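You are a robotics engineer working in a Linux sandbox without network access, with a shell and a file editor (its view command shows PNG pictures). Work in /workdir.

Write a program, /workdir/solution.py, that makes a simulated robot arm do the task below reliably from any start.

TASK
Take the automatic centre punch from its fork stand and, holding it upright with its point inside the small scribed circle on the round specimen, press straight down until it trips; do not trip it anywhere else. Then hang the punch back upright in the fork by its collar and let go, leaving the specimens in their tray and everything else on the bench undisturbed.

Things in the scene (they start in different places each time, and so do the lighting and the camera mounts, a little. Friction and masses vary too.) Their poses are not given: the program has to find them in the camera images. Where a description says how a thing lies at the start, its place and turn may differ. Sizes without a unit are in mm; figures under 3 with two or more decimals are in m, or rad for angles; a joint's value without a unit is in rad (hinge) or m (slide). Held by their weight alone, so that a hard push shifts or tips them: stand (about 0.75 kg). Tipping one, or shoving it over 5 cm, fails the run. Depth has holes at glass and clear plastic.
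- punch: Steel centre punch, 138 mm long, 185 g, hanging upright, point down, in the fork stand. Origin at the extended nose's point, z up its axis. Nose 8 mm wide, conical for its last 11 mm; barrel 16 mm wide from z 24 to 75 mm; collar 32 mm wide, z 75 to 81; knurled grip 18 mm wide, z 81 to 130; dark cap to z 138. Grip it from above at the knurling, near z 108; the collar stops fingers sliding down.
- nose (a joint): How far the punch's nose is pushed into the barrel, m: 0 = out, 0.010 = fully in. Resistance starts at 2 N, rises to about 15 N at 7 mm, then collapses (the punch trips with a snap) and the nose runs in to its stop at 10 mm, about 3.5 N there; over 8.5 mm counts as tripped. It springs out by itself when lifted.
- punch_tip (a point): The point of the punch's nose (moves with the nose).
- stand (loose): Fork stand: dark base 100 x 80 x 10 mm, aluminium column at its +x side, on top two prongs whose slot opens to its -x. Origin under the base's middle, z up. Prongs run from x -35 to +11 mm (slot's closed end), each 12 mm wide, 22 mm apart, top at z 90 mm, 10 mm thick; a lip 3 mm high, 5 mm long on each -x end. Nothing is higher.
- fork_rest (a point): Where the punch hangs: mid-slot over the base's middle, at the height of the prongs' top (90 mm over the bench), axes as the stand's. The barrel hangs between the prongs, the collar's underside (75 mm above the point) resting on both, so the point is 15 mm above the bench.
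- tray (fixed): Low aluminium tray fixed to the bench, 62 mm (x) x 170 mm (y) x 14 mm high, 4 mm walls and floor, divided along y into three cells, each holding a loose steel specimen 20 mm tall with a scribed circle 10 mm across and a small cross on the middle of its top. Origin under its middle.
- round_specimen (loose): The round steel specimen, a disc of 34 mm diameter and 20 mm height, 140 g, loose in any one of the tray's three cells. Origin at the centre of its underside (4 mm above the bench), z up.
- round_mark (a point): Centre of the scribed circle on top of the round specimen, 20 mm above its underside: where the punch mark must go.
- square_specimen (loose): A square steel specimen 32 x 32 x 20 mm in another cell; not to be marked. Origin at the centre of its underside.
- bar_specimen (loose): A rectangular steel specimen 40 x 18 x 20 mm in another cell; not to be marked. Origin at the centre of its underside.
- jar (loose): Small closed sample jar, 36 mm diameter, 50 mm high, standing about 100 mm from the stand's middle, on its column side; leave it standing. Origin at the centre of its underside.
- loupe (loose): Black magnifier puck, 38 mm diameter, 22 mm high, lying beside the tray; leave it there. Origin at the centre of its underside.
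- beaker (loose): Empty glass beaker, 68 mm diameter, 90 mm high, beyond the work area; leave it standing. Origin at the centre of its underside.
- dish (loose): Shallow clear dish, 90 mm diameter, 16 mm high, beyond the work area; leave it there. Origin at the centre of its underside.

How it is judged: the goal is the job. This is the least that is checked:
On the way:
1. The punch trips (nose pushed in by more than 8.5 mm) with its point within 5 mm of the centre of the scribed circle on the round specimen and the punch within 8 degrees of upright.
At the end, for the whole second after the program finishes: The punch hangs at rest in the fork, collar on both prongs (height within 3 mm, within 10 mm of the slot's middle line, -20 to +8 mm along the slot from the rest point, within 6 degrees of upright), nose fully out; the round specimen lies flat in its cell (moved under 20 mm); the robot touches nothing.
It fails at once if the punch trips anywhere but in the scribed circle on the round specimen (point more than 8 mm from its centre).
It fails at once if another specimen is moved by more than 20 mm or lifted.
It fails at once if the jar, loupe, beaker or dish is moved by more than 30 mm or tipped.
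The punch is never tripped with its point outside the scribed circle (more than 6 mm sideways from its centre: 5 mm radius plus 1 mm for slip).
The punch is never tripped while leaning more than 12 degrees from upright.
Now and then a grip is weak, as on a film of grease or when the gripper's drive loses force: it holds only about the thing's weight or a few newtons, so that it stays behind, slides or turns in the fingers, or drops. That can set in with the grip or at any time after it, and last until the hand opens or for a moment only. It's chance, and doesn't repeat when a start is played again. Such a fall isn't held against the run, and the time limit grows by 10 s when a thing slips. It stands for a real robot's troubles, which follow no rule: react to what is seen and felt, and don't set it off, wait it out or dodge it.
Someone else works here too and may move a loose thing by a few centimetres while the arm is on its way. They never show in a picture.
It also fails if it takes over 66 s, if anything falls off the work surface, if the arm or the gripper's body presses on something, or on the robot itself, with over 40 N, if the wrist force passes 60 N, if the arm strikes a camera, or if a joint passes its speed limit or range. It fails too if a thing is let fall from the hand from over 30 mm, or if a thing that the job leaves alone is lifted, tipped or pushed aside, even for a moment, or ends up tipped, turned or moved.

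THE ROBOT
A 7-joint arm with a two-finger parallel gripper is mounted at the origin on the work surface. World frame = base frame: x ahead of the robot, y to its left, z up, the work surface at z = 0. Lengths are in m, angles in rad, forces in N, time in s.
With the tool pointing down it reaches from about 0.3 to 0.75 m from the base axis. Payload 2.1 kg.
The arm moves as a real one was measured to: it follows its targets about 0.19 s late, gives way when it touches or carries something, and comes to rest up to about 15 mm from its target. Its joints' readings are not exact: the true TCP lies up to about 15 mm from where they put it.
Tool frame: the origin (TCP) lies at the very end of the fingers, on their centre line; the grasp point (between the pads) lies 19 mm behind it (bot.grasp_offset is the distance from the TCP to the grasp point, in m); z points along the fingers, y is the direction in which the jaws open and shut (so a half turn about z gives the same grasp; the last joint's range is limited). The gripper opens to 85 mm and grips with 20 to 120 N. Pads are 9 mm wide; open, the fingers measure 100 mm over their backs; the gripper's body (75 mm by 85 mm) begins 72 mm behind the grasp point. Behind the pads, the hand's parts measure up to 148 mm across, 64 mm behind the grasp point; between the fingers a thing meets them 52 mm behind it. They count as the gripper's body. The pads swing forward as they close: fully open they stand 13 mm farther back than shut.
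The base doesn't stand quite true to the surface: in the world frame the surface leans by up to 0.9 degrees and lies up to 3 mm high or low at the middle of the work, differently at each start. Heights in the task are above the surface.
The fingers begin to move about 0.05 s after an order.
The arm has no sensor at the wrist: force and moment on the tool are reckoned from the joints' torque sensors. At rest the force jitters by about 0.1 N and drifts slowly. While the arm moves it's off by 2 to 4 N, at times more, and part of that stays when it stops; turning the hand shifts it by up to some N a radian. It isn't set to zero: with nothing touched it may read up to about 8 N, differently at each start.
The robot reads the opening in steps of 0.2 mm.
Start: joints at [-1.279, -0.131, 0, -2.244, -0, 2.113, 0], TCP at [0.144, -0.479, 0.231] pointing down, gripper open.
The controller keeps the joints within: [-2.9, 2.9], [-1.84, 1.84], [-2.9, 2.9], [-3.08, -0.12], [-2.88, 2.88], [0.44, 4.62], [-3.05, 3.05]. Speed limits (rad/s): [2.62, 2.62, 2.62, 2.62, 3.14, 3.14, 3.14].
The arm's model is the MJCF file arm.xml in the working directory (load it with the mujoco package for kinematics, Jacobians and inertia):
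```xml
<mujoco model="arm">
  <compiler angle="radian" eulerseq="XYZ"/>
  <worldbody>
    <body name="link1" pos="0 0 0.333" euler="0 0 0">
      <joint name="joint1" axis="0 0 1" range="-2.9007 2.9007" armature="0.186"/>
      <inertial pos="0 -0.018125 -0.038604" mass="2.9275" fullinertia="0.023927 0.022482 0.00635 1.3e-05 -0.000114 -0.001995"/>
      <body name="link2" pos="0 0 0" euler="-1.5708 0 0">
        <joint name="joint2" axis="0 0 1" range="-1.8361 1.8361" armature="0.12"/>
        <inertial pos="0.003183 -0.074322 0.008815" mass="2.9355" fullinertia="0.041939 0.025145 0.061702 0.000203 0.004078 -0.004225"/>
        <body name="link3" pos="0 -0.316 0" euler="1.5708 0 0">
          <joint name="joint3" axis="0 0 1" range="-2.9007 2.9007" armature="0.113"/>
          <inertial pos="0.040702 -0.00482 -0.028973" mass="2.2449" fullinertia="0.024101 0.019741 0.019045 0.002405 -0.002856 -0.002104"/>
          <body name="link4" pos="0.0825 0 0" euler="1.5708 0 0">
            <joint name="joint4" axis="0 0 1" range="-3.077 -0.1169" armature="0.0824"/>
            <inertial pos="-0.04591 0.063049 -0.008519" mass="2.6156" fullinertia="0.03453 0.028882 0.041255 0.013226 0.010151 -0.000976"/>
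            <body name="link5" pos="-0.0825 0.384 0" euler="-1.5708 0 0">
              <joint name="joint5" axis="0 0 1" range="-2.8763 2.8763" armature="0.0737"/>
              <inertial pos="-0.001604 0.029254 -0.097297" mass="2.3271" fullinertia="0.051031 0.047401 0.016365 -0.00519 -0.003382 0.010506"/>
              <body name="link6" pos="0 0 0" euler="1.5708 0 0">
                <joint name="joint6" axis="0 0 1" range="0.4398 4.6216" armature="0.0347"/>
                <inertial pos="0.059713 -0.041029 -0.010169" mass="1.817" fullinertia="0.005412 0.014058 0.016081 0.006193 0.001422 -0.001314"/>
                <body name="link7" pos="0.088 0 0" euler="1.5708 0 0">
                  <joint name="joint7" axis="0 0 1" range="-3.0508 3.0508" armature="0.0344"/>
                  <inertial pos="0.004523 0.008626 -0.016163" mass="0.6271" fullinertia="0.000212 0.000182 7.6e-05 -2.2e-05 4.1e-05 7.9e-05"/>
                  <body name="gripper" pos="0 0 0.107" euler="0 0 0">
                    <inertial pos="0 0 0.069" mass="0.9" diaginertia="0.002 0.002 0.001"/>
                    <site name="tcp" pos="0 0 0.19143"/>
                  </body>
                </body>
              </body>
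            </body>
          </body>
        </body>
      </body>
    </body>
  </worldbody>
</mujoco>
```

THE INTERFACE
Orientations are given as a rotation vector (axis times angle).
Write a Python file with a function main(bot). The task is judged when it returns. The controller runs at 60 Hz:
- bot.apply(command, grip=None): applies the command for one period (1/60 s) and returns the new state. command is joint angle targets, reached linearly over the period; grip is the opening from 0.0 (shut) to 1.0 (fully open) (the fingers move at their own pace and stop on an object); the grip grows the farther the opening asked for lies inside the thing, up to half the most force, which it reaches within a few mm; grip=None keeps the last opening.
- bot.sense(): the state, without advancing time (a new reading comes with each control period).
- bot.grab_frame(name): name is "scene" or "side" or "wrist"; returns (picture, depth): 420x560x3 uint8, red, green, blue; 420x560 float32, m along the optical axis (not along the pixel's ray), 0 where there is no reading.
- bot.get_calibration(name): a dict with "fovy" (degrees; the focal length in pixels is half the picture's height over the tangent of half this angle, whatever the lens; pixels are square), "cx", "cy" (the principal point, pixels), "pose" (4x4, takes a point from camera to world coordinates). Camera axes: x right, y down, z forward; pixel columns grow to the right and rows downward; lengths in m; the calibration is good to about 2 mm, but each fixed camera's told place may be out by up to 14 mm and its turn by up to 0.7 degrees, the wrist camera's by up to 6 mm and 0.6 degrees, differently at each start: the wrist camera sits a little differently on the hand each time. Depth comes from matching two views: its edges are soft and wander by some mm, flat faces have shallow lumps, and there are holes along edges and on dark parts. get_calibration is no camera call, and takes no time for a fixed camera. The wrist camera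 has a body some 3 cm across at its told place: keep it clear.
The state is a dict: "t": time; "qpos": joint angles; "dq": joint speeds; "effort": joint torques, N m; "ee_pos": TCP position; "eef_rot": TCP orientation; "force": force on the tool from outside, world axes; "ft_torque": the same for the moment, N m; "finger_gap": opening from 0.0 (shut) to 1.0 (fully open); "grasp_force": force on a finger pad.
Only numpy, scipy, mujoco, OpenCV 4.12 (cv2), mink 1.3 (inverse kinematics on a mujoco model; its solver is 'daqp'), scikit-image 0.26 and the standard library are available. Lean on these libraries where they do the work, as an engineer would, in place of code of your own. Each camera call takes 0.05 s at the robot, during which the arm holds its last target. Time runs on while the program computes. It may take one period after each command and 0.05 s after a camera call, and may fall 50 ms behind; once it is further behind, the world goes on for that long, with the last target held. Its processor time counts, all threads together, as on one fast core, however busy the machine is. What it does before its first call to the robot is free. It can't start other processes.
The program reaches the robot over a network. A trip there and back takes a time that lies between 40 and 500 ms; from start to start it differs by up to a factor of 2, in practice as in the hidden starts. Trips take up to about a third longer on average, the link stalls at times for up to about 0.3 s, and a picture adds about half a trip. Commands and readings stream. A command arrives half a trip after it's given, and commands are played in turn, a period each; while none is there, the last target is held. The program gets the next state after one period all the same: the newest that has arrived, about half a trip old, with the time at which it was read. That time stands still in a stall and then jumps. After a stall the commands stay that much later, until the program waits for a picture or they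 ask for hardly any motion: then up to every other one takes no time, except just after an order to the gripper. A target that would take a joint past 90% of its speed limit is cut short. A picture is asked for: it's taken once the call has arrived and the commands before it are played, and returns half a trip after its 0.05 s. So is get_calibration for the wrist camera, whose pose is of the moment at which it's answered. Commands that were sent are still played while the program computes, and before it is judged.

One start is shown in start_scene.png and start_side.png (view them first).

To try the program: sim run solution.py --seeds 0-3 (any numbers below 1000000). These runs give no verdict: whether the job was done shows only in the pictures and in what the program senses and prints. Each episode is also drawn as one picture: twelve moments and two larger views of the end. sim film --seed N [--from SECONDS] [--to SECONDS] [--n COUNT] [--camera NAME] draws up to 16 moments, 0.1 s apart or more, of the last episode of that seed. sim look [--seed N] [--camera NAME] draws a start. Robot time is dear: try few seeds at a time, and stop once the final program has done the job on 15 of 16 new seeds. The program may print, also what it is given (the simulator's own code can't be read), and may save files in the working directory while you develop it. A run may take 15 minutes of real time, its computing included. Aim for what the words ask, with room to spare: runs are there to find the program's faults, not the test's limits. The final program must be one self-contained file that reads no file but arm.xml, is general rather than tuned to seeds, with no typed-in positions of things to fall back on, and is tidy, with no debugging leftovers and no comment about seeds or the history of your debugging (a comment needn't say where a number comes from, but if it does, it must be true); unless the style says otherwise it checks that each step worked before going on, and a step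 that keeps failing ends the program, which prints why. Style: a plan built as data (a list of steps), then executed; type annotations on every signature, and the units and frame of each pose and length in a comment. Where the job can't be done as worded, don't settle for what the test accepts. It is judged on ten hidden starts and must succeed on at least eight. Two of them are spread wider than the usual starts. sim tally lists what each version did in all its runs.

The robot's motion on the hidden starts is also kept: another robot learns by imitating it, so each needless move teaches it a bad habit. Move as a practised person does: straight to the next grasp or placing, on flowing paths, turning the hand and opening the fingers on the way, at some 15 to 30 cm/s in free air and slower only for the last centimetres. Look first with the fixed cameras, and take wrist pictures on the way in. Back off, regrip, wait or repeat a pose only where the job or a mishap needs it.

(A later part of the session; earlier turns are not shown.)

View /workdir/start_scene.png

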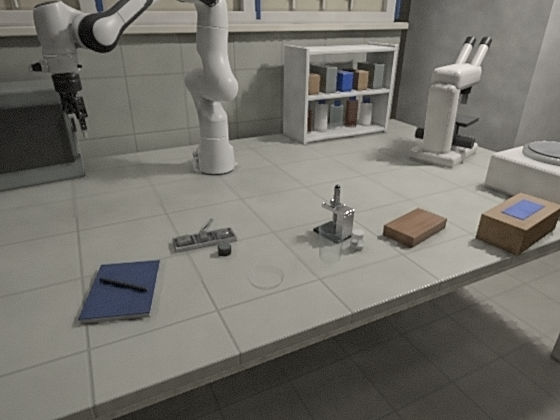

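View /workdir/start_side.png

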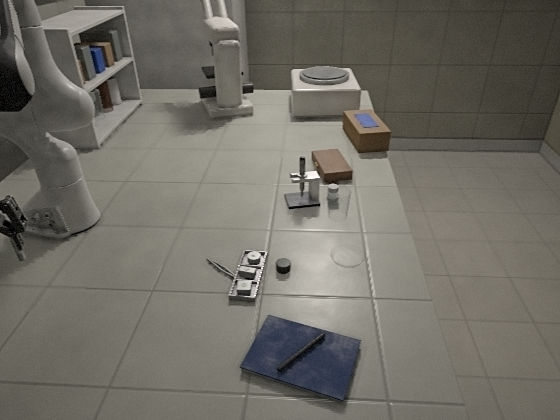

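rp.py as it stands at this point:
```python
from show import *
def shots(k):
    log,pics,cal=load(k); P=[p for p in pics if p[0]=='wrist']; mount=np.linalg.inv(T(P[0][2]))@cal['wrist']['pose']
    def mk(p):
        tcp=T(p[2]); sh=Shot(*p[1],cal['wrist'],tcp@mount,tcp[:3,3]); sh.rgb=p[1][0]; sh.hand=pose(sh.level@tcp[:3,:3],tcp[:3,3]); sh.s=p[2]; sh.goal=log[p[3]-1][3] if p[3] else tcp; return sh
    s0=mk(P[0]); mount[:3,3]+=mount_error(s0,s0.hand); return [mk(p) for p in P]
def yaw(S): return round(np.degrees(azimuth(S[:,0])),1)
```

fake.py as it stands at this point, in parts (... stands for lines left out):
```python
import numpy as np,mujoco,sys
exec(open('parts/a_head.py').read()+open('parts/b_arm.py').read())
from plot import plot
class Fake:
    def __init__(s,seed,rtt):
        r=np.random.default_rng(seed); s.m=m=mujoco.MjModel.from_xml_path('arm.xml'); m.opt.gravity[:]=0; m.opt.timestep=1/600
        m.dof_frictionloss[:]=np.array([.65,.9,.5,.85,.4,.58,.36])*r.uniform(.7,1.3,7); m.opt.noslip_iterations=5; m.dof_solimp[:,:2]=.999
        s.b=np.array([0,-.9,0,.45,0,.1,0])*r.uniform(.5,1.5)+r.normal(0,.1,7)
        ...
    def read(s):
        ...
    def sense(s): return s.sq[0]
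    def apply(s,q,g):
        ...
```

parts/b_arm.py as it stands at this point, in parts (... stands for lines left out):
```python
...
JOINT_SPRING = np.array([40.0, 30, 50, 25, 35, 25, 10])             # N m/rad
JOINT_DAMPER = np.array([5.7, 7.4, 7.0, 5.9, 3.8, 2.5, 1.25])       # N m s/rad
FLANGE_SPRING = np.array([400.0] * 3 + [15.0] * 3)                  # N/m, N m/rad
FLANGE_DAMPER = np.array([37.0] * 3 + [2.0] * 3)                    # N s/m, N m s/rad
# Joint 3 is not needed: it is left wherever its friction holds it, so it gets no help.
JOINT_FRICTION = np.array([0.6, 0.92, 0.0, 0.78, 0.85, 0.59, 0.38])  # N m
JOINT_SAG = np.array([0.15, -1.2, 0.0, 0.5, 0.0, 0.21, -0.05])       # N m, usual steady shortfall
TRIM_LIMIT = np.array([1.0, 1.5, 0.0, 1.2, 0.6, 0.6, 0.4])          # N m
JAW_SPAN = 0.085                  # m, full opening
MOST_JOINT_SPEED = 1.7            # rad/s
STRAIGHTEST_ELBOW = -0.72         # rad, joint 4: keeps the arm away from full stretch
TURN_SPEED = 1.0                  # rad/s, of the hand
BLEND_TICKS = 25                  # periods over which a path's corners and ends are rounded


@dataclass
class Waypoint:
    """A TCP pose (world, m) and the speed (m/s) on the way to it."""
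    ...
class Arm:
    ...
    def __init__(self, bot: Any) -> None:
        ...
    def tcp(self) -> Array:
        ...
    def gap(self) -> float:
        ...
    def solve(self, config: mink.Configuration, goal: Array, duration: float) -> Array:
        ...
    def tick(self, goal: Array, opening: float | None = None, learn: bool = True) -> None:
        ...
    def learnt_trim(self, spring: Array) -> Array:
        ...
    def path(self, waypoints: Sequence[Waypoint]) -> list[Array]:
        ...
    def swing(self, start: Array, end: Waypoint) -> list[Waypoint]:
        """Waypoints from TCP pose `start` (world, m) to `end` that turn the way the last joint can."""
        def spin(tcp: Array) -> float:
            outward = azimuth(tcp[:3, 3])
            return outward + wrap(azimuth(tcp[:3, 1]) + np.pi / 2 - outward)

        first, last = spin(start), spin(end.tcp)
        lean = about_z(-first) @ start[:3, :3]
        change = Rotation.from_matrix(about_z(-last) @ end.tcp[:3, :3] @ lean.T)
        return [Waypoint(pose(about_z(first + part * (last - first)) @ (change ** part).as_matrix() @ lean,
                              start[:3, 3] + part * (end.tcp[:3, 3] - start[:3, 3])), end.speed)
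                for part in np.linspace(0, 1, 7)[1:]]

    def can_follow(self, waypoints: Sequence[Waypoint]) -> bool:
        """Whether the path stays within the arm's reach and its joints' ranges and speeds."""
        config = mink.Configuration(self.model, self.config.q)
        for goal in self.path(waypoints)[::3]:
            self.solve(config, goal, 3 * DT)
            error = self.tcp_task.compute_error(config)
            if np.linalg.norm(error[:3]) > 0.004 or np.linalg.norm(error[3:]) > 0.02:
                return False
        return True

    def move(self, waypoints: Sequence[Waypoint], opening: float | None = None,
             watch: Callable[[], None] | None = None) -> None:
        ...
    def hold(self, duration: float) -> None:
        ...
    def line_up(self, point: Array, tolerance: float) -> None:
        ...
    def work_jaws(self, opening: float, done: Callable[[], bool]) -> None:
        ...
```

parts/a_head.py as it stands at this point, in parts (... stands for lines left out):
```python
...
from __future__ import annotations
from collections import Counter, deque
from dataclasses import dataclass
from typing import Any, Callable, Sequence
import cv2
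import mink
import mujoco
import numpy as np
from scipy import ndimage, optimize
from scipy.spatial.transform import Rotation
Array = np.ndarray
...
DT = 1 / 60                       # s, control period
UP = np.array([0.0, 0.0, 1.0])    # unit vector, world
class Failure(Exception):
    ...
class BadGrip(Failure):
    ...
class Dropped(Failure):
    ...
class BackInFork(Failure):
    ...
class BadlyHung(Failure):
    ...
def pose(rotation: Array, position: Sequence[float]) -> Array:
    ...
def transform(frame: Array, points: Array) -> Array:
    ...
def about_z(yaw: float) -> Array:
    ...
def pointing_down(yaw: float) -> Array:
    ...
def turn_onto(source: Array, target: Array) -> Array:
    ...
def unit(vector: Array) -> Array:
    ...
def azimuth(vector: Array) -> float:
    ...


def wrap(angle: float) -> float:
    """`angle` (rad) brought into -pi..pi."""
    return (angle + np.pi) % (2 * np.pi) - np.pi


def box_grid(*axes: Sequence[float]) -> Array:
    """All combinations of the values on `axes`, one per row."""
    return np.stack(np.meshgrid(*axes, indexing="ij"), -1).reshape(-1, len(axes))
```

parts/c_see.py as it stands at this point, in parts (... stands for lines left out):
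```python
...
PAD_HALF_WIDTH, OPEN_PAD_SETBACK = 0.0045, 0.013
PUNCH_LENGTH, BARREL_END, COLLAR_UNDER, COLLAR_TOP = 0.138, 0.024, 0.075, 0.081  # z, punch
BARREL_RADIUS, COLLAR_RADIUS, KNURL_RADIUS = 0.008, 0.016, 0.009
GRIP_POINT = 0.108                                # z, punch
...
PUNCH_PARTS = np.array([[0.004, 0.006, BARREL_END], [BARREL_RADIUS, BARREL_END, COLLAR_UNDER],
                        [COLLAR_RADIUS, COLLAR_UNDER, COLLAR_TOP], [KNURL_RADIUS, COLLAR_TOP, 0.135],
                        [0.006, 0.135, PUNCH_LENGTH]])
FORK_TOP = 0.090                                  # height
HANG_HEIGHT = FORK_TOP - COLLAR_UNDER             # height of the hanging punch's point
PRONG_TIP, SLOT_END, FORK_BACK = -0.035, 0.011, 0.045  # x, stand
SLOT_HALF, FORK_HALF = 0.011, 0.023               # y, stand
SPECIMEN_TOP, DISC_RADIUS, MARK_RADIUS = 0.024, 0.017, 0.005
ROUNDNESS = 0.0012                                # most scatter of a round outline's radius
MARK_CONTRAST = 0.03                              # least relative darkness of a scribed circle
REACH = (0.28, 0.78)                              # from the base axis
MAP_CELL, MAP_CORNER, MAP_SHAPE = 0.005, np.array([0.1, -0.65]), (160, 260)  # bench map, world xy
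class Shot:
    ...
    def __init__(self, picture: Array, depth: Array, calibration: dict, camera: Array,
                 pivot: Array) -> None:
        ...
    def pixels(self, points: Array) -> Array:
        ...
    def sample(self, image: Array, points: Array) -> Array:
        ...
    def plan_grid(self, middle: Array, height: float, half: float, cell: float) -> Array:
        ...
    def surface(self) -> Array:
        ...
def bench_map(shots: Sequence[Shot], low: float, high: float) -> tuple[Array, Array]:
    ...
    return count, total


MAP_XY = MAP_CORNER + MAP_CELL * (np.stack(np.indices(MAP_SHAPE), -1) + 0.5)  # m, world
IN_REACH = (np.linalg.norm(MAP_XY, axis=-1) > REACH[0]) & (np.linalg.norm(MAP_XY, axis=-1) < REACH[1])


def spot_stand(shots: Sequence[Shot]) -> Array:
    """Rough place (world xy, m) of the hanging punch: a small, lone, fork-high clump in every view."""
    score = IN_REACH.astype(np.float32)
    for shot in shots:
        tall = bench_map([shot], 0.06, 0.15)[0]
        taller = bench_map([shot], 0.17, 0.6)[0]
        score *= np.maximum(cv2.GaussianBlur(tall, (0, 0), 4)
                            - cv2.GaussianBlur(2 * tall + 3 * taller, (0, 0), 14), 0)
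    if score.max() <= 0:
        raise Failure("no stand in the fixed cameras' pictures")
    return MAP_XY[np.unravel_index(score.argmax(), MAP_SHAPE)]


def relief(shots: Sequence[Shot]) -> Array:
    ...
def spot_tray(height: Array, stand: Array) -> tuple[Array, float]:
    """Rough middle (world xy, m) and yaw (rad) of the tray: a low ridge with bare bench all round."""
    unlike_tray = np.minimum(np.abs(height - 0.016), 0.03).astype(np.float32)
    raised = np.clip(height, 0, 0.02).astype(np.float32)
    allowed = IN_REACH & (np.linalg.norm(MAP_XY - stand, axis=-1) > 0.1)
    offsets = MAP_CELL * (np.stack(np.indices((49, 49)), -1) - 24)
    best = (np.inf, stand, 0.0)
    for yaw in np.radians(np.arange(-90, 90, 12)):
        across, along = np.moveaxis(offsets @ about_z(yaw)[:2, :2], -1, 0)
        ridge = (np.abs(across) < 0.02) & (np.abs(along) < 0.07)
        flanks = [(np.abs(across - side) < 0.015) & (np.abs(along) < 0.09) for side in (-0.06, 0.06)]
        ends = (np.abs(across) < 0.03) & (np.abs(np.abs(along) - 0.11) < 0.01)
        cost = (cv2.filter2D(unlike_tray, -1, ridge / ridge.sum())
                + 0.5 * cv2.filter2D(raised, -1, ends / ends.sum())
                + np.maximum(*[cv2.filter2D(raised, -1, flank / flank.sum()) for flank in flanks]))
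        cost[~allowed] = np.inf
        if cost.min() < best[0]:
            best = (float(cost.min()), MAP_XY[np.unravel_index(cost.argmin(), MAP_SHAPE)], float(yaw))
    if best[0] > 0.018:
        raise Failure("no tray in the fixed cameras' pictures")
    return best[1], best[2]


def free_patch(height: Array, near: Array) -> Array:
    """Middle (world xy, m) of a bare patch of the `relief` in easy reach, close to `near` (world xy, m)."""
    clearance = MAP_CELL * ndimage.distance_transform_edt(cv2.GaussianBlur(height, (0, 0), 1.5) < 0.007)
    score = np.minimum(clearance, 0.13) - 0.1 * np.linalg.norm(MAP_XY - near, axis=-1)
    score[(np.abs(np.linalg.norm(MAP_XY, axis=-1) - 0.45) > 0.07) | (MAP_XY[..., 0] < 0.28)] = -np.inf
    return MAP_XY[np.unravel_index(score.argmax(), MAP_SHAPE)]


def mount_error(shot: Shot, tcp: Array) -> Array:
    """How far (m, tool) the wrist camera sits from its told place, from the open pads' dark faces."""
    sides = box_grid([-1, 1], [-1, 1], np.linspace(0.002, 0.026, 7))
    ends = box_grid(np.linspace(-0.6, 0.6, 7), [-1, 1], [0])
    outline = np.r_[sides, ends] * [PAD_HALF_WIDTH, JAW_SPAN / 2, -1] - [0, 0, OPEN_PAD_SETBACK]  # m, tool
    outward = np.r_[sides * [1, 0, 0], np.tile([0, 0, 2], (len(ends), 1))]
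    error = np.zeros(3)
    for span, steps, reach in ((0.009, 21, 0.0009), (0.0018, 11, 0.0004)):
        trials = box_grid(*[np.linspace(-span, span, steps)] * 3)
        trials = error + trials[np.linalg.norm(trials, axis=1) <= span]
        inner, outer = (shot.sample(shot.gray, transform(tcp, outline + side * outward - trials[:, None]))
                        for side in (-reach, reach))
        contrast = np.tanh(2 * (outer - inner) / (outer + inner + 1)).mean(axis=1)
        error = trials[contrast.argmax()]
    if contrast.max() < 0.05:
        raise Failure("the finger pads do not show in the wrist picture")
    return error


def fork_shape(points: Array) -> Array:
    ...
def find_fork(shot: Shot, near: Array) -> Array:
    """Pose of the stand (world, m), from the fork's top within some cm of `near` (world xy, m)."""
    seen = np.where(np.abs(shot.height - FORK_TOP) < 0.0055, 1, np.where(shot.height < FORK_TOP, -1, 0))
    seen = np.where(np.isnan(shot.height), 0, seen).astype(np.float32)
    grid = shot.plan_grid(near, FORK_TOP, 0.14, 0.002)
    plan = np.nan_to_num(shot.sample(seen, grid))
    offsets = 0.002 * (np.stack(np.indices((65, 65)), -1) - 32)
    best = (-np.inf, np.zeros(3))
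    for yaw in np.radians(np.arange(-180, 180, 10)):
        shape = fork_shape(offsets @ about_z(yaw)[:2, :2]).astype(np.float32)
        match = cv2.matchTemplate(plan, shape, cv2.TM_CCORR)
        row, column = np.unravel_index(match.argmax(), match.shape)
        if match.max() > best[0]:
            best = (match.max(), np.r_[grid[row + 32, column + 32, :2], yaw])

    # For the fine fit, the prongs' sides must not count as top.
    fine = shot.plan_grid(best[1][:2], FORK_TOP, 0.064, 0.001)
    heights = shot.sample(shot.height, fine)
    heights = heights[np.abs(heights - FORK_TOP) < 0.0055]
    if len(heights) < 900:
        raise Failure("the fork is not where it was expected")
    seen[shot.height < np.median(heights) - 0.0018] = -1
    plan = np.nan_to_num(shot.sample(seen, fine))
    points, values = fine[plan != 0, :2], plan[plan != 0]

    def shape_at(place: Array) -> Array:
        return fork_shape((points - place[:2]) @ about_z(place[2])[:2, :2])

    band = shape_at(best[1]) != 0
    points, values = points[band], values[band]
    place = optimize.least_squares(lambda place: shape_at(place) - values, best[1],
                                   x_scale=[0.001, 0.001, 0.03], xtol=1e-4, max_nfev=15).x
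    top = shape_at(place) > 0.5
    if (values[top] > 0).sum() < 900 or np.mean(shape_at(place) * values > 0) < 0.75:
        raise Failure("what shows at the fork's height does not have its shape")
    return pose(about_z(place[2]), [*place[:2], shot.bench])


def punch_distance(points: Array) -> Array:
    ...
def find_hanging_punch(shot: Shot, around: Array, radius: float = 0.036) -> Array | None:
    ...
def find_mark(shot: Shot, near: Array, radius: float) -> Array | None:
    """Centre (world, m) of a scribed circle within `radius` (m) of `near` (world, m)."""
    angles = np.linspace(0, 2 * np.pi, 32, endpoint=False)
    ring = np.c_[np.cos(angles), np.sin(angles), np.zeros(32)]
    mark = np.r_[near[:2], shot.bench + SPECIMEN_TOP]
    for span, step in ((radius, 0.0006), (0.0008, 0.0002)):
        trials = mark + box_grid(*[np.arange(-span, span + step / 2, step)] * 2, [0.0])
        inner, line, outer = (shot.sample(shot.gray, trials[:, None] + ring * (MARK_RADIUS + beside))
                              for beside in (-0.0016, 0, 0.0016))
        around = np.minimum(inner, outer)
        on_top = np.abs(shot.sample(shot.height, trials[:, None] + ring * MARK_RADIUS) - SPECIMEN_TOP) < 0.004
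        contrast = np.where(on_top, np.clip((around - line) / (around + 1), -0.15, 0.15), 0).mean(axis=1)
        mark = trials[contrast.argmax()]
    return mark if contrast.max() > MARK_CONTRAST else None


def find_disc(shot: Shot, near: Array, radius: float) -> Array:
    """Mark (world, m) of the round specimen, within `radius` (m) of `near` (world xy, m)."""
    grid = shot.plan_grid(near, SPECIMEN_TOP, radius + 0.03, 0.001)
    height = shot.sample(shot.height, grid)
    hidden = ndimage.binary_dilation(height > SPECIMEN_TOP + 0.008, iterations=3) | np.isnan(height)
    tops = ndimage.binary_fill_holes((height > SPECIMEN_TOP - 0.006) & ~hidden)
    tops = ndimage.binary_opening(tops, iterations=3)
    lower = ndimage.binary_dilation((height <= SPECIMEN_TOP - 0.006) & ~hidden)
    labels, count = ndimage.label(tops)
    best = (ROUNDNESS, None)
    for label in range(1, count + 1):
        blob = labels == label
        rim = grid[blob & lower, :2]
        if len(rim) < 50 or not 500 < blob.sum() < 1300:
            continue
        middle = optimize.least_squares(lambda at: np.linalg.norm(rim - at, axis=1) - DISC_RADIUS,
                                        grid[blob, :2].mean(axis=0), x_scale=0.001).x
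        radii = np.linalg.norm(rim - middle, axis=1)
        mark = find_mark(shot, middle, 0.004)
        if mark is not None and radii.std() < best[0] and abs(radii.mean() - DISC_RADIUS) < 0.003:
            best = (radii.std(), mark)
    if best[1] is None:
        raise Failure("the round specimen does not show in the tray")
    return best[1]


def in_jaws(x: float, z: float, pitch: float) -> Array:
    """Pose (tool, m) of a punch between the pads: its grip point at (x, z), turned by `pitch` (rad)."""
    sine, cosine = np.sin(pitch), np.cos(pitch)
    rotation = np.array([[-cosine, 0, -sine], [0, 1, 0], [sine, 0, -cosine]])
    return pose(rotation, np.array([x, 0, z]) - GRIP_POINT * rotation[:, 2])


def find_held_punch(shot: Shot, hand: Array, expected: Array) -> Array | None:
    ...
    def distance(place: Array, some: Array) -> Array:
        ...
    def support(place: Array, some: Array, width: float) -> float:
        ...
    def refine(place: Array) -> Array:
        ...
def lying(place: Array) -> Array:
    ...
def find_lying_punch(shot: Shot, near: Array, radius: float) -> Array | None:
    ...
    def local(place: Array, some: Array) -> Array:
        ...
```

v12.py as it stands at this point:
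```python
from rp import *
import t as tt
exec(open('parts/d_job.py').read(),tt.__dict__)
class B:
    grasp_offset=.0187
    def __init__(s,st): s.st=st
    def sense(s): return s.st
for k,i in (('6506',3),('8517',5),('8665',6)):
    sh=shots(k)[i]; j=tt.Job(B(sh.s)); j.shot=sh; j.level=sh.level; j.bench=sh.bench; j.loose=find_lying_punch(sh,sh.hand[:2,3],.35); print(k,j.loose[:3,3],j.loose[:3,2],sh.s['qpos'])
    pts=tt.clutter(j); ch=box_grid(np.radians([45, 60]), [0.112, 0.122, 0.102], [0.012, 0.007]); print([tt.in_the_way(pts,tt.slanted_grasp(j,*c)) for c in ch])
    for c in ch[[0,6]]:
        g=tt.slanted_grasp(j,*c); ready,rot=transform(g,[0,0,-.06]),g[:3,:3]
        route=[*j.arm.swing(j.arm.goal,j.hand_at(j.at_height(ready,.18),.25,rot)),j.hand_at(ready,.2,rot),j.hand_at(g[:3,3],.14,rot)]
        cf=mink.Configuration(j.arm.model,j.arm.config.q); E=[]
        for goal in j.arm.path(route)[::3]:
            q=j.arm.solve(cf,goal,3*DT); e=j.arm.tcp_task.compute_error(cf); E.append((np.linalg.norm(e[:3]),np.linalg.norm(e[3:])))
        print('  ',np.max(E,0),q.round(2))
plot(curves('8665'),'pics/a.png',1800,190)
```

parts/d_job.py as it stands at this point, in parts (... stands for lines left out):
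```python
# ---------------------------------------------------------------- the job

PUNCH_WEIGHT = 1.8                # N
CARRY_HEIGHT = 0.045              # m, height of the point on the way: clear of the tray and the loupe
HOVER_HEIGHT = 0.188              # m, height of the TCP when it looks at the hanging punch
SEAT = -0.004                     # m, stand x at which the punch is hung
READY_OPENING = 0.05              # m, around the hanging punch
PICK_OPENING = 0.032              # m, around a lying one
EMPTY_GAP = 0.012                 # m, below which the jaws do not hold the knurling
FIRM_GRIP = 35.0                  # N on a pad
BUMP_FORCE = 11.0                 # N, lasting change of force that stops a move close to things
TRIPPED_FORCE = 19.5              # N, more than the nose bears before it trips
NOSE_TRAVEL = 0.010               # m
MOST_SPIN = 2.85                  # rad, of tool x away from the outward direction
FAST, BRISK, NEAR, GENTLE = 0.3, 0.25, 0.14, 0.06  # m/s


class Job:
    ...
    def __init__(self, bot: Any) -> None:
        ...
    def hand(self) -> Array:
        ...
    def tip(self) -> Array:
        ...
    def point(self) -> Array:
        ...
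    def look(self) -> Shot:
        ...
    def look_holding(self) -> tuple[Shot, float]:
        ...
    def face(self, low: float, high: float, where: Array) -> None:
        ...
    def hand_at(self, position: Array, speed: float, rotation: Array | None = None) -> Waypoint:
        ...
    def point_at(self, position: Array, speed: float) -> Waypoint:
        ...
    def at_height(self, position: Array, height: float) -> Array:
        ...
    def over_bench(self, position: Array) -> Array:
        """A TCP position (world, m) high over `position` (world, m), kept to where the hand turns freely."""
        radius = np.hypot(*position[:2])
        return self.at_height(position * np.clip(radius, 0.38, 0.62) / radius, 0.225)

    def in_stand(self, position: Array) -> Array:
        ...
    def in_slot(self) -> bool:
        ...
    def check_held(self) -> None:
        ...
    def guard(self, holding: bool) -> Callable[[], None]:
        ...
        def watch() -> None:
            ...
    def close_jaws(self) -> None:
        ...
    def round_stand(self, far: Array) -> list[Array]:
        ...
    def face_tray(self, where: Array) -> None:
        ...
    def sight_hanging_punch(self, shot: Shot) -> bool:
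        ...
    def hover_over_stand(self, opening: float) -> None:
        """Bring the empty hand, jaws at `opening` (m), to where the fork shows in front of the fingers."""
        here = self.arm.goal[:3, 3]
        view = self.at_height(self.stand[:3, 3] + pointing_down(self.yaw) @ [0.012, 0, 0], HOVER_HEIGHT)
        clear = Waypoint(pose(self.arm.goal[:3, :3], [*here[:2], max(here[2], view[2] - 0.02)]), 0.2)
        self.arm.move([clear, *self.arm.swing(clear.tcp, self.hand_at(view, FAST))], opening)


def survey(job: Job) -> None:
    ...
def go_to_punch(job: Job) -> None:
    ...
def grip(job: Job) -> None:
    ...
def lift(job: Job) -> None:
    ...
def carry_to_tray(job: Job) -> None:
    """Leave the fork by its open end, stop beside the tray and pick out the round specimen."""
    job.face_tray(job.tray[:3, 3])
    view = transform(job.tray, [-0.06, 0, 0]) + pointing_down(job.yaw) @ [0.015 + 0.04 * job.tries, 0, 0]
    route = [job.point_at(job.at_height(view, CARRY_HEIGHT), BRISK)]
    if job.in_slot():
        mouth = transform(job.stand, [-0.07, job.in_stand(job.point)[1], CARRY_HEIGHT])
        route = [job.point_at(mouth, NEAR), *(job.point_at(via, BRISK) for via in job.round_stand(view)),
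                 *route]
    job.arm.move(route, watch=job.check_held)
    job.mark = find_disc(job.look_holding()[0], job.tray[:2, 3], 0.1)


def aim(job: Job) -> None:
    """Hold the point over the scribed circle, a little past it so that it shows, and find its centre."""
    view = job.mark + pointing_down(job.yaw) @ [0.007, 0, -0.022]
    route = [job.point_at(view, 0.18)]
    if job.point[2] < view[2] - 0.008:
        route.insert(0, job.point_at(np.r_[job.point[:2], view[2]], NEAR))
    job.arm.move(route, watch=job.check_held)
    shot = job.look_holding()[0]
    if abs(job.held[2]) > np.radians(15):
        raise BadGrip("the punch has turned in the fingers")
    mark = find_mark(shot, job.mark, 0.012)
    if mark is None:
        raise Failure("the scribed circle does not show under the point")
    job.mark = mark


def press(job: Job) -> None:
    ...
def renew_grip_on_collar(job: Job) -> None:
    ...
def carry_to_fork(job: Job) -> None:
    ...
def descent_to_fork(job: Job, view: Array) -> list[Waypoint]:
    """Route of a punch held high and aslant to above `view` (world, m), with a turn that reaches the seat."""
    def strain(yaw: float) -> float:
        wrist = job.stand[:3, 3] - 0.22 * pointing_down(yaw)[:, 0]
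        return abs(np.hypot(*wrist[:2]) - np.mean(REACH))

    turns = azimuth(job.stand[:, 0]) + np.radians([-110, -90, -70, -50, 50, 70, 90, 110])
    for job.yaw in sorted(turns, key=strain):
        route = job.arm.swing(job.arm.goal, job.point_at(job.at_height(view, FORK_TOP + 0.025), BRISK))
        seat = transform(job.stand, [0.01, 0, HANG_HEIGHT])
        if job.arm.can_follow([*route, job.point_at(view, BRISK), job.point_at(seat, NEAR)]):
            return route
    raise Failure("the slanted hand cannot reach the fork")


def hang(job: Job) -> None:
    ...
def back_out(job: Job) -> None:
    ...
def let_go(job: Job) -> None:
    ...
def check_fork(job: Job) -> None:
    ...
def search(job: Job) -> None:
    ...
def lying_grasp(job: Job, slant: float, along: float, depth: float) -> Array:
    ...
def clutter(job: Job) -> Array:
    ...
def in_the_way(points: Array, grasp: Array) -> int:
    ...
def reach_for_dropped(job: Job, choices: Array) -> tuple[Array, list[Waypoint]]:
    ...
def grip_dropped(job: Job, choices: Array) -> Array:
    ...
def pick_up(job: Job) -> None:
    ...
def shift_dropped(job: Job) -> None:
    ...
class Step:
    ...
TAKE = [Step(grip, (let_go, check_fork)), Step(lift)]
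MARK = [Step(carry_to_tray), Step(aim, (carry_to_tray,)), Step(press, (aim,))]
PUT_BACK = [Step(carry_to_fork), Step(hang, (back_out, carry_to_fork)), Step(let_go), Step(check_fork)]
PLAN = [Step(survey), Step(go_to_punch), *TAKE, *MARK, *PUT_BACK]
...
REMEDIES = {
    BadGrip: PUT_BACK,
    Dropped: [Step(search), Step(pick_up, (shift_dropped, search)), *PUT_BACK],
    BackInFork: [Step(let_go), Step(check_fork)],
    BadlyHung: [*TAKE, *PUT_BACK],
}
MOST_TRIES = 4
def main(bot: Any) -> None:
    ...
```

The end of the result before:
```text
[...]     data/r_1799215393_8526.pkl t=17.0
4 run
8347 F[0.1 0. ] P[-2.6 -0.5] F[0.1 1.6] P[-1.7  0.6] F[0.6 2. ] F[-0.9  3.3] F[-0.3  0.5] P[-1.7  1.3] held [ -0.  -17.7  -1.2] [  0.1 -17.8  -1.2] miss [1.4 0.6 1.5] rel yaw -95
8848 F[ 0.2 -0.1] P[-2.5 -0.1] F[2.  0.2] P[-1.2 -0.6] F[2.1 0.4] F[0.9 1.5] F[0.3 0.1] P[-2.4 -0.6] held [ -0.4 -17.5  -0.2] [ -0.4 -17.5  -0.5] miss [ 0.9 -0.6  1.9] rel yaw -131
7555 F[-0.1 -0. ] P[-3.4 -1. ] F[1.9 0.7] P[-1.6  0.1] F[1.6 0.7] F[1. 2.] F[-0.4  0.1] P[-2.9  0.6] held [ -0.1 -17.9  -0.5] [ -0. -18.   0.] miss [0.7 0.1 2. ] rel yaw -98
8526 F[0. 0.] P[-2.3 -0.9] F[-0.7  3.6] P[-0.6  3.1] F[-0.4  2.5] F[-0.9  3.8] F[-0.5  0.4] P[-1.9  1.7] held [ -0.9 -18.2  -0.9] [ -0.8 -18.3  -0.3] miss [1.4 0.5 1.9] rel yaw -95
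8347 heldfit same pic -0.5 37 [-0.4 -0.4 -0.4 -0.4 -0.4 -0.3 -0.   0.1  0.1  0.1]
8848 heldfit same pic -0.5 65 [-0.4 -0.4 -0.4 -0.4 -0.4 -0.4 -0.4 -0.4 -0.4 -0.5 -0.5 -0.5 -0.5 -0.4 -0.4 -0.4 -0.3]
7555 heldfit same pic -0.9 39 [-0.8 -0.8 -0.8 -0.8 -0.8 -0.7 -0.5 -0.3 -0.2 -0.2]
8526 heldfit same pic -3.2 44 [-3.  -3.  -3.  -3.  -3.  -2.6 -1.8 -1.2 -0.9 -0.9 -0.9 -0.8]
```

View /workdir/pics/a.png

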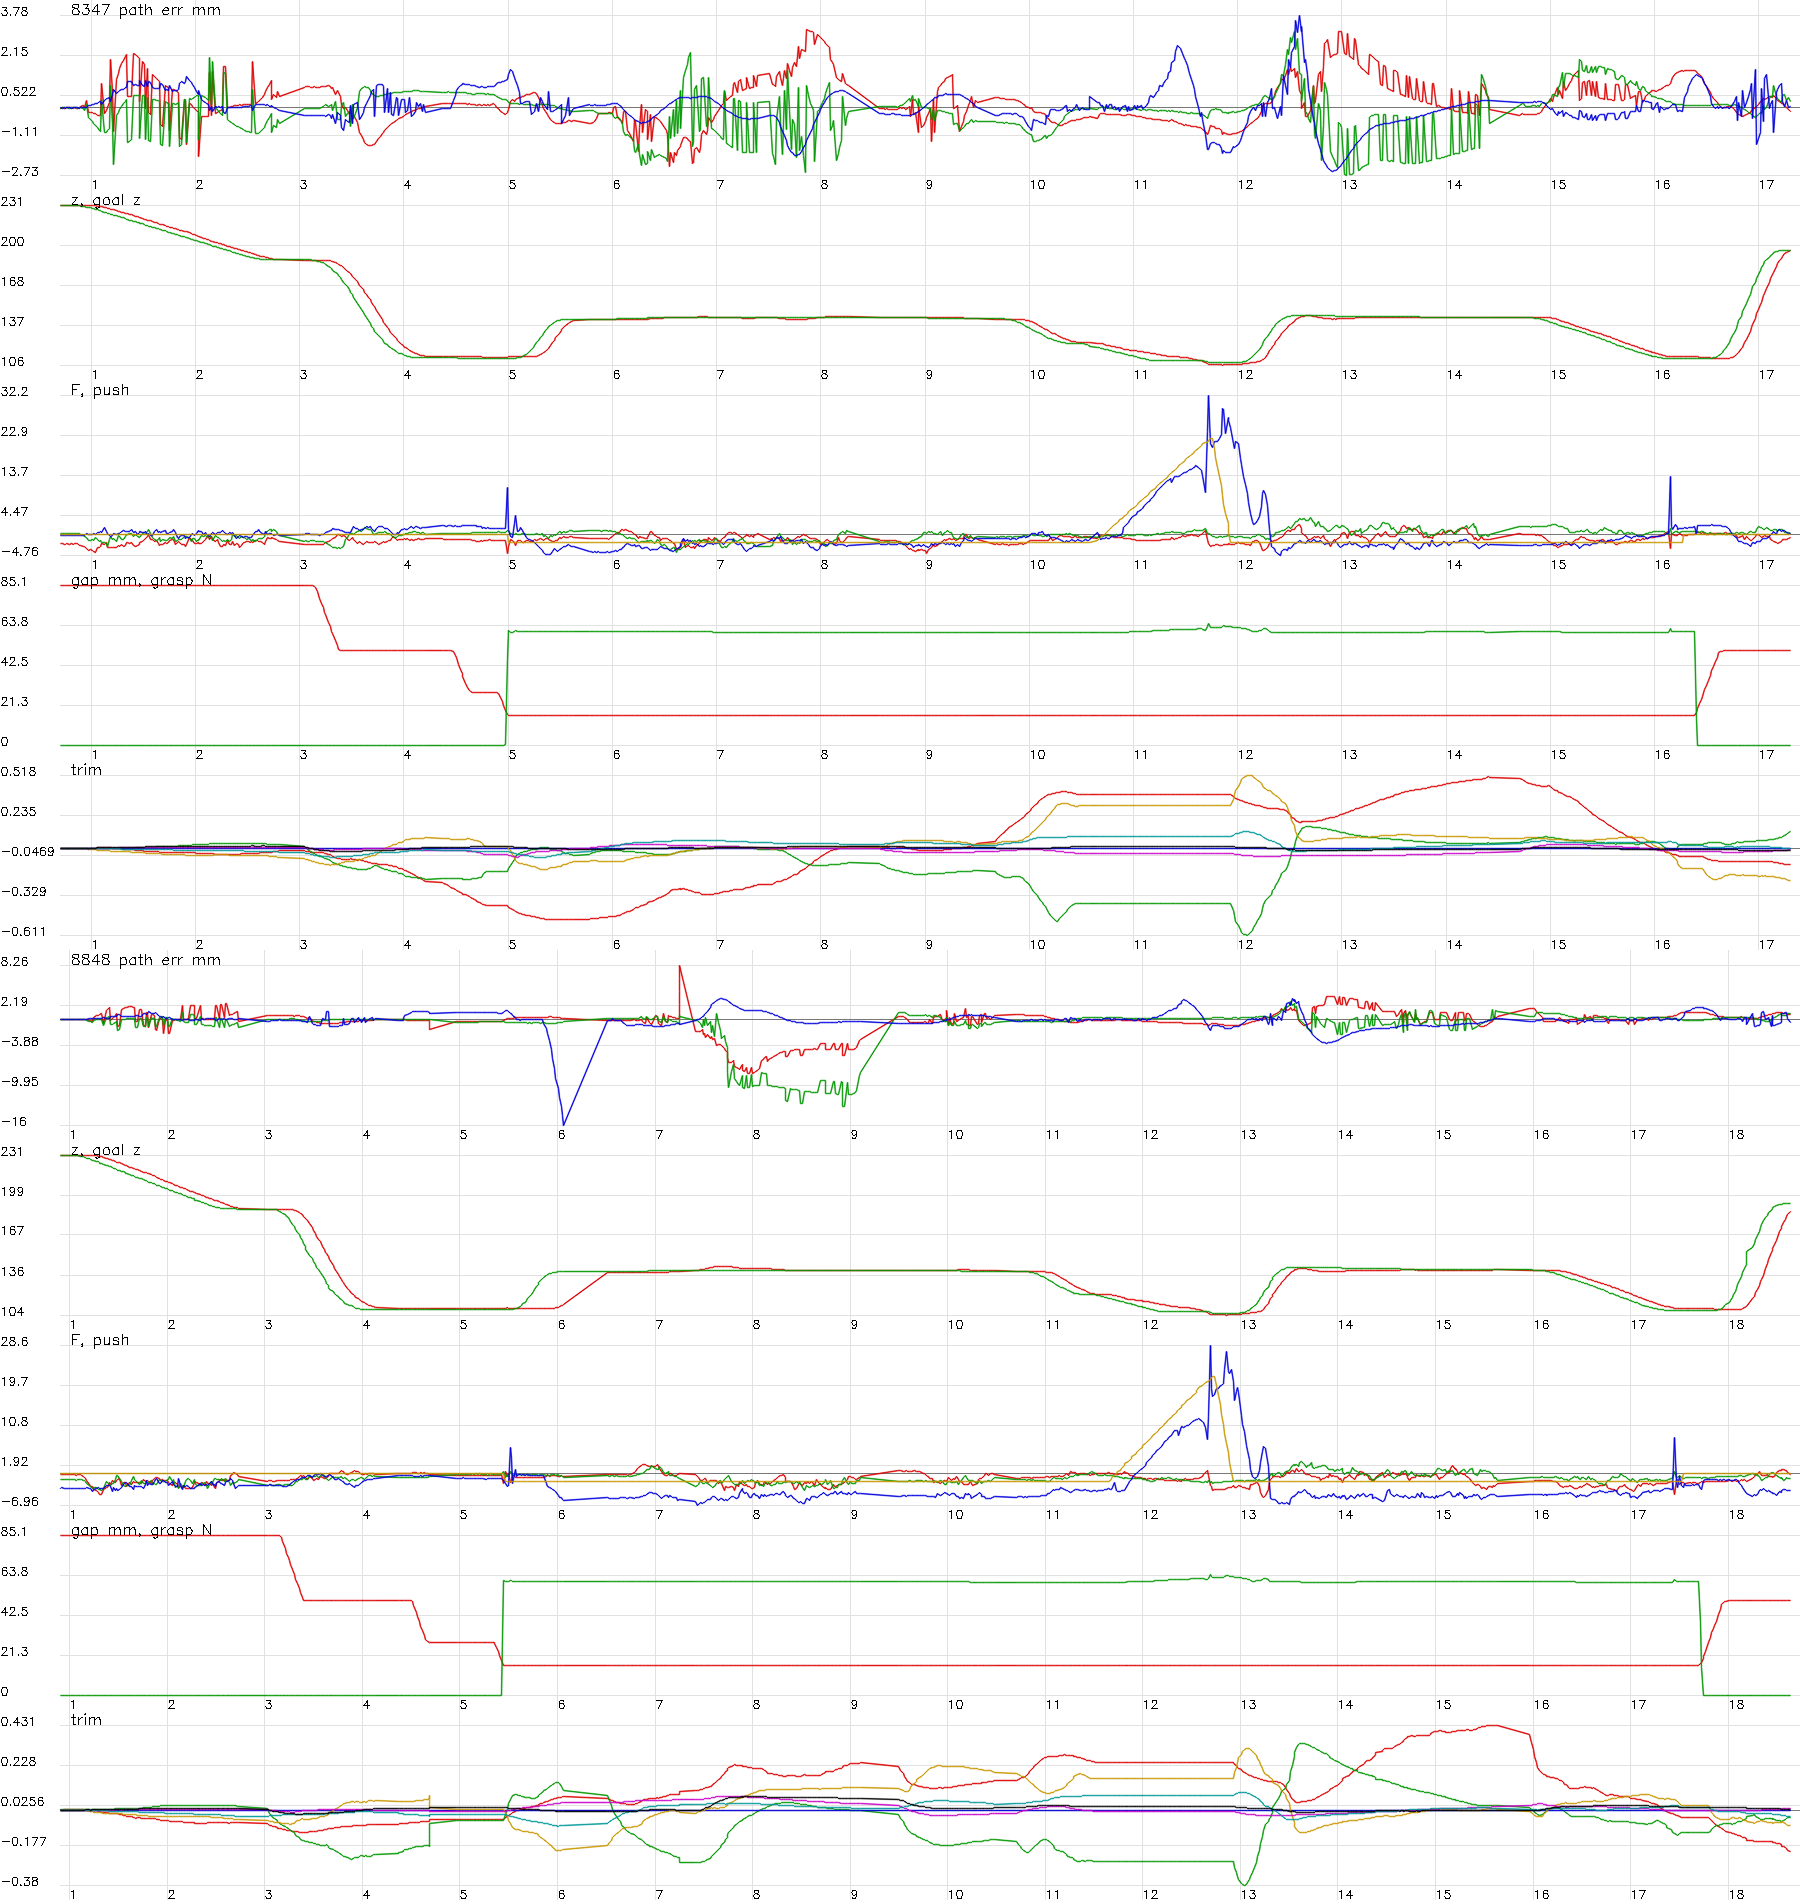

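```bash
cd /workdir; python - <<'E'
def sub(s,a,b):
    assert a in s,a
    return s.replace(a,b)
s=open('parts/b_arm.py').read()
a=s.index("        return [Waypoint(pose(about_z(first"); b=s.index("    def can_follow")
s=s[:a]+'''        waypoints = []
        for part in np.linspace(0, 1, 7)[1:-1]:
            rotation = about_z(first + part * (last - first)) @ (change ** part).as_matrix() @ lean
            position = start[:3, 3] + part * (end.tcp[:3, 3] - start[:3, 3])
            waypoints.append(Waypoint(pose(rotation, within(position, NEAREST, np.inf)), end.speed))
        return [*waypoints, end]

'''+s[b:]
s=sub(s,"TURN_SPEED = 1.0 ","NEAREST = 0.31                    # m from the base axis, for a TCP that is only passing\nTURN_SPEED = 1.0 ")
open('parts/b_arm.py','w').write(s)
s=open('parts/a_head.py').read()
s=sub(s,"def box_grid",'''def within(position: Array, inner: float, outer: float) -> Array:
    """`position` (world, m) moved radially to between `inner` and `outer` (m) from the base axis."""
    radius = np.hypot(*position[:2])
    return np.r_[position[:2] * np.clip(radius, inner, outer) / radius, position[2]]


def box_grid''')
open('parts/a_head.py','w').write(s)

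s=open('parts/c_see.py').read()
s=sub(s,'''        score *= np.maximum(cv2.GaussianBlur(tall, (0, 0), 4)
                            - cv2.GaussianBlur(2 * tall + 3 * taller, (0, 0), 14), 0)
    if score.max() <= 0:''','''        score *= np.maximum(cv2.GaussianBlur(tall, (0, 0), 4)
                            - cv2.GaussianBlur(2 * tall + 3 * taller, (0, 0), 14), 0.02)
    if score.max() < 0.005:''')
s=sub(s,"clump in every view","clump")
a=s.index("def find_disc"); b=s.index("def in_jaws")
s=s[:a]+'''def find_disc(shot: Shot, tray: Array) -> Array:
    """Mark (world, m) of the round specimen in the tray at about `tray` (world, m)."""
    grid = shot.plan_grid(tray[:2, 3], SPECIMEN_TOP, 0.12, 0.001)
    height = shot.sample(shot.height, grid)
    hidden = ndimage.binary_dilation(height > SPECIMEN_TOP + 0.008, iterations=3) | np.isnan(height)
    tops = ndimage.binary_fill_holes((height > SPECIMEN_TOP - 0.006) & ~hidden)
    tops = ndimage.binary_opening(tops, iterations=3)
    lower = ndimage.binary_dilation((height <= SPECIMEN_TOP - 0.006) & ~hidden)
    labels, count = ndimage.label(tops)
    best = (ROUNDNESS, None)
    for label in range(1, count + 1):
        blob = labels == label
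        rim = grid[blob & lower, :2]
        if len(rim) < 50 or not 500 < blob.sum() < 1300:  # cells of 1 mm
            continue
        middle = optimize.least_squares(lambda at: np.linalg.norm(rim - at, axis=1) - DISC_RADIUS,
                                        grid[blob, :2].mean(axis=0), x_scale=0.001).x
        radii = np.linalg.norm(rim - middle, axis=1)
        if radii.std() > best[0] or abs(radii.mean() - DISC_RADIUS) > 0.003:
            continue
        # Glare can hide the circle. The outline then serves, if place and height rule out the loupe.
        mark = find_mark(shot, middle, 0.004)
        if (mark is None and abs((middle - tray[:2, 3]) @ tray[:2, 0]) < 0.04
                and abs(np.nanmedian(height[blob]) - SPECIMEN_TOP) < 0.0013):
            mark = np.r_[middle, shot.bench + SPECIMEN_TOP]
        if mark is not None:
            best = (radii.std(), mark)
    if best[1] is None:
        raise Failure("the round specimen does not show in the tray")
    return best[1]


'''+s[b:]
open('parts/c_see.py','w').write(s)

s=open('parts/d_job.py').read()
s=sub(s,"SEAT = -0.004","SEAT = -0.006"); s=sub(s,"TRIPPED_FORCE = 19.5","TRIPPED_FORCE = 20.5")
s=sub(s,"find_disc(job.look_holding()[0], job.tray[:2, 3], 0.1)","find_disc(job.look_holding()[0], job.tray)")
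s=sub(s,'''    if mark is None:
        raise Failure("the scribed circle does not show under the point")
    job.mark = mark
''','''    mark = find_disc(shot, job.tray) if mark is None else mark
    if np.linalg.norm(mark - job.mark) > 0.02:
        raise Failure("the round specimen is not under the point")
    job.mark = mark
''')
s=sub(s,"route = [job.point_at(job.at_height(view, CARRY_HEIGHT), BRISK)]","view = within(job.at_height(view, CARRY_HEIGHT), NEAREST, np.inf)\n    route = [job.point_at(view, BRISK)]")
s=sub(s,'''        radius = np.hypot(*position[:2])
        return self.at_height(position * np.clip(radius, 0.38, 0.62) / radius, 0.225)''','''        return within(self.at_height(position, 0.225), 0.38, 0.62)''')
s=sub(s,'''        view = self.at_height(self.stand[:3, 3] + pointing_down(self.yaw) @ [0.012, 0, 0], HOVER_HEIGHT)
''','''        view = self.at_height(self.stand[:3, 3], HOVER_HEIGHT)
        view += pointing_down(self.yaw) @ [0.012 + 0.02 * self.tries, 0, -0.03 * self.tries]
''')
s=sub(s,'''    for job.yaw in sorted(turns, key=strain):
''','''    for yaw in sorted(turns, key=strain):
        job.yaw = yaw
''')
open('parts/d_job.py','w').write(s)
E
cat > v20.py <<'E'
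src=''.join(open('parts/'+f).read() for f in ('a_head.py','b_arm.py','c_see.py'))
src=src.replace("    if score.max() < 0.005:","    i=np.unravel_index(score.argmax(),MAP_SHAPE); M['stand']=(score.max(),score[np.linalg.norm(MAP_XY-MAP_XY[i],axis=-1)>.1].max())\n    if score.max() < 0.005:")
src=src.replace("        if cost.min() < best[0]:\n            best = (float","        M['c']=np.minimum(M.get('c',9),cost)\n        if cost.min() < best[0]:\n            best = (float")
src=src.replace("    if best[0] > 0.018:","    M['tray']=(best[0]*1e3,1e3*M.pop('c')[np.linalg.norm(MAP_XY-best[1],axis=-1)>.08].min())\n    if best[0] > 0.018:")
src=src.replace("    if contrast.max() < 0.05:","    M['pad']=(contrast.max(),np.linalg.norm(error)*1e3)\n    if contrast.max() < 0.05:")
src=src.replace("        if radii.std() > best[0]","        M.setdefault('std',[]).append(radii.std()*1e3)\n        if radii.std() > best[0]")
src=src.replace("    return mark if contrast","    M.setdefault('ring',[]).append(contrast.max())\n    return mark if contrast")
src=src.replace("    top = shape_at(place) > 0.5\n","    top = shape_at(place) > 0.5\n    M.setdefault('fork',[]).extend([(values[top]>0).sum(),np.mean(shape_at(place)*values>0)])\n")
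import rp,t as tt,glob,numpy as np
M={}; G={'M':M,'__name__':'t'}; exec(src,G); rp.mount_error=G['mount_error']; seen=set()
for fn in sorted(glob.glob('data/r_*'))[::-1]:
    if fn[-8:] in seen: continue
    seen.add(fn[-8:]); M.clear(); log,pics,cal=rp.load(fn[7:-4]); Sh=rp.shots(fn[7:-4])
    sh=[G['Shot'](*p[1],cal[p[0]],cal[p[0]]['pose'],np.array([.53,0,0])) for p in pics[:2]]
    st=G['spot_stand'](sh); tr,y=G['spot_tray'](G['relief'](sh),st); T_=G['pose'](G['about_z'](y),[*tr,0]); G['find_fork'](Sh[1],st); ms=[]
    for s in Sh:
        if .012<s.s['finger_gap']*.085<.02 and s.hand[2,2]<-.99 and np.linalg.norm(s.hand[:2,3]-tr)<.1 and .125<s.hand[2,3]<.15:
            try: ms.append(G['find_disc'](s,T_))
            except Exception as e: ms.append(np.full(3,np.nan))
    print(fn[-8:-4],st.round(2),tr.round(2),{k:np.round(v,2).tolist() for k,v in M.items()},(np.diff(ms,axis=0)[:1,:2]*1e3).round(1))
E
python v20.py
```

```text
8848 [ 0.51 -0.24] [0.63 0.12] {'pad': [0.29, 1.27], 'stand': [2.0299999713897705, 0.0], 'tray': [6.94, 12.14], 'fork': [1923.0, 0.9], 'std': [1.59, 4.81, 0.7, 0.68], 'ring': [0.15000000596046448, 0.15000000596046448]} [[ 0.4 -0.9]]
7555 [ 0.62 -0.18] [0.53 0.16] {'pad': [0.27, 7.95], 'stand': [1.4800000190734863, 0.0], 'tray': [6.43, 12.32], 'fork': [1957.0, 0.9], 'std': [1.75, 0.7, 4.32, 0.65, 4.47], 'ring': [0.14000000059604645, 0.15000000596046448]} [[-0.2 -0.3]]
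8526 [0.48 0.11] [ 0.43 -0.12] {'pad': [0.26, 7.36], 'stand': [0.8299999833106995, 0.0], 'tray': [5.69, 11.25], 'fork': [1989.0, 0.91], 'std': [4.19, 1.68, 0.88, 4.31, 1.15, 0.73, 0.61], 'ring': [0.15000000596046448, 0.15000000596046448, 0.14000000059604645, 0.0]} [[-0.9 -0.9]]
8347 [ 0.5  -0.11] [0.58 0.32] {'pad': [0.27, 5.16], 'stand': [1.6299999952316284, 0.0], 'tray': [6.14, 12.63], 'fork': [1981.0, 0.9], 'std': [3.81, 1.57, 0.84, 0.94], 'ring': [0.15000000596046448, 0.14000000059604645]} [[ 0.5 -0.9]]
8769 [ 0.42 -0.2 ] [0.38 0.24] {'pad': [0.26, 4.67], 'stand': [1.6399999856948853, 0.0], 'tray': [6.62, 12.43], 'fork': [1930.0, 0.9], 'std': [1.58, 0.53, 4.29, 0.96, 4.02], 'ring': [0.15000000596046448, 0.15000000596046448]} [[-0.6 -0.8]]
8174 [0.43 0.29] [ 0.5  -0.29] {'pad': [0.25, 4.69], 'stand': [0.20999999344348907, 0.0], 'tray': [5.94, 12.04], 'fork': [1969.0, 0.92], 'std': [4.63, 1.36, 0.75, 4.04, 1.51, 0.79], 'ring': [0.14000000059604645, 0.14000000059604645]} [[-1.1 -1.2]]
8576 [ 0.56 -0.24] [0.48 0.1 ] {'pad': [0.25, 4.23], 'stand': [3.069999933242798, 0.0], 'tray': [6.9, 11.31], 'fork': [1869.0, 0.91], 'std': [1.82, 0.85, 4.53], 'ring': [0.15000000596046448]} []
6676 [ 0.5  -0.11] [0.43 0.13] {'pad': [0.26, 4.12], 'stand': [1.7699999809265137, 0.0], 'tray': [7.08, 11.63], 'fork': [1988.0, 0.92], 'std': [0.64, 1.69, 4.25, 0.92, 1.59, 4.15], 'ring': [0.14000000059604645, 0.15000000596046448]} [[-0.4  0.4]]
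7607 [0.56 0.23] [ 0.61 -0.09] {'pad': [0.27, 7.21], 'stand': [0.6800000071525574, 0.0], 'tray': [5.53, 12.57], 'fork': [1954.0, 0.92], 'std': [4.79, 0.7, 1.71, 0.9, 1.6], 'ring': [0.15000000596046448, 0.15000000596046448]} [[-0.6 -1.7]]
8517 [0.53 0.08] [ 0.56 -0.17] {'pad': [0.22, 5.07], 'stand': [1.0399999618530273, 0.0], 'tray': [6.51, 12.59], 'fork': [1948.0, 0.9], 'std': [1.63, 0.98, 4.51, 1.62, 0.88], 'ring': [0.14000000059604645, 0.14000000059604645]} [[-1.  -2.2]]
8665 [ 0.51 -0.23] [0.52 0.06] {'pad': [0.32, 7.3], 'stand': [2.069999933242798, 0.0], 'tray': [6.72, 11.3], 'fork': [1971.0, 0.92], 'std': [4.37, 0.54, 1.5, 0.64, 1.6], 'ring': [0.15000000596046448, 0.14000000059604645]} [[-0.3  0.4]]
6506 [0.66 0.12] [ 0.5  -0.12] {'pad': [0.27, 4.47], 'stand': [1.2400000095367432, 0.0], 'tray': [4.59, 11.58], 'fork': [1977.0, 0.9], 'std': [4.4, 0.83, 1.44, 4.47, 1.06], 'ring': [0.15000000596046448, 0.15000000596046448]} [[ 0.6 -2.1]]
1762 [ 0.58 -0.26] [0.51 0.25] {'pad': [0.25, 4.04], 'stand': [1.8600000143051147, 0.0], 'tray': [3.73, 11.88], 'fork': [1964.0, 0.91], 'std': [4.27, 1.7, 0.81, 4.1, 1.58, 0.95], 'ring': [0.15000000596046448, 0.15000000596046448]} [[ 0.4 -1. ]]
9727 [0.47 0.14] [ 0.54 -0.15] {'pad': [0.24, 2.95], 'stand': [0.7400000095367432, 0.0], 'tray': [6.03, 11.03], 'fork': [1946.0, 0.89], 'std': [4.4, 1.56, 0.81, 3.96, 1.38, 0.91], 'ring': [0.14000000059604645, 0.15000000596046448]} [[-0.6 -1.9]]
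7702 [ 0.61 -0.23] [0.6 0.1] {'pad': [0.26, 5.0], 'stand': [3.059999942779541, 0.0], 'tray': [6.17, 12.0], 'fork': [1878.0, 0.9], 'std': [0.89, 1.63, 4.71, 1.01, 1.47, 4.17], 'ring': [0.15000000596046448, 0.15000000596046448]} [[-1.8 -0.8]]
8716 [0.58 0.13] [ 0.44 -0.08] {'pad': [0.26, 5.59], 'stand': [0.949999988079071, 0.0], 'tray': [5.98, 12.17], 'fork': [1951.0, 0.91], 'std': [0.97, 4.48, 1.6, 1.63, 3.94, 1.23], 'ring': [0.14000000059604645]} [[nan nan]]
8678 [0.6  0.04] [ 0.46 -0.18] {'pad': [0.27, 5.15], 'stand': [1.190000057220459, 0.0], 'tray': [7.34, 12.14], 'fork': [1910.0, 0.9], 'std': [0.49, 4.19, 1.69, 1.02], 'ring': [0.15000000596046448, 0.15000000596046448]} [[1.2 0.5]]
8987 [0.56 0.28] [ 0.58 -0.14] {'pad': [0.26, 5.27], 'stand': [0.5299999713897705, 0.0], 'tray': [6.12, 11.24], 'fork': [1963.0, 0.9], 'std': [0.69, 1.78, 3.85], 'ring': [0.15000000596046448]} [[nan nan]]
9208 [ 0.57 -0.23] [0.4  0.22] {'pad': [0.25, 3.66], 'stand': [3.2200000286102295, 0.0], 'tray': [5.61, 11.54], 'fork': [1980.0, 0.9], 'std': [4.02, 0.87, 1.81, 0.74, 1.41], 'ring': [0.14000000059604645, 0.14000000059604645]} [[-0.1 -0.9]]
```

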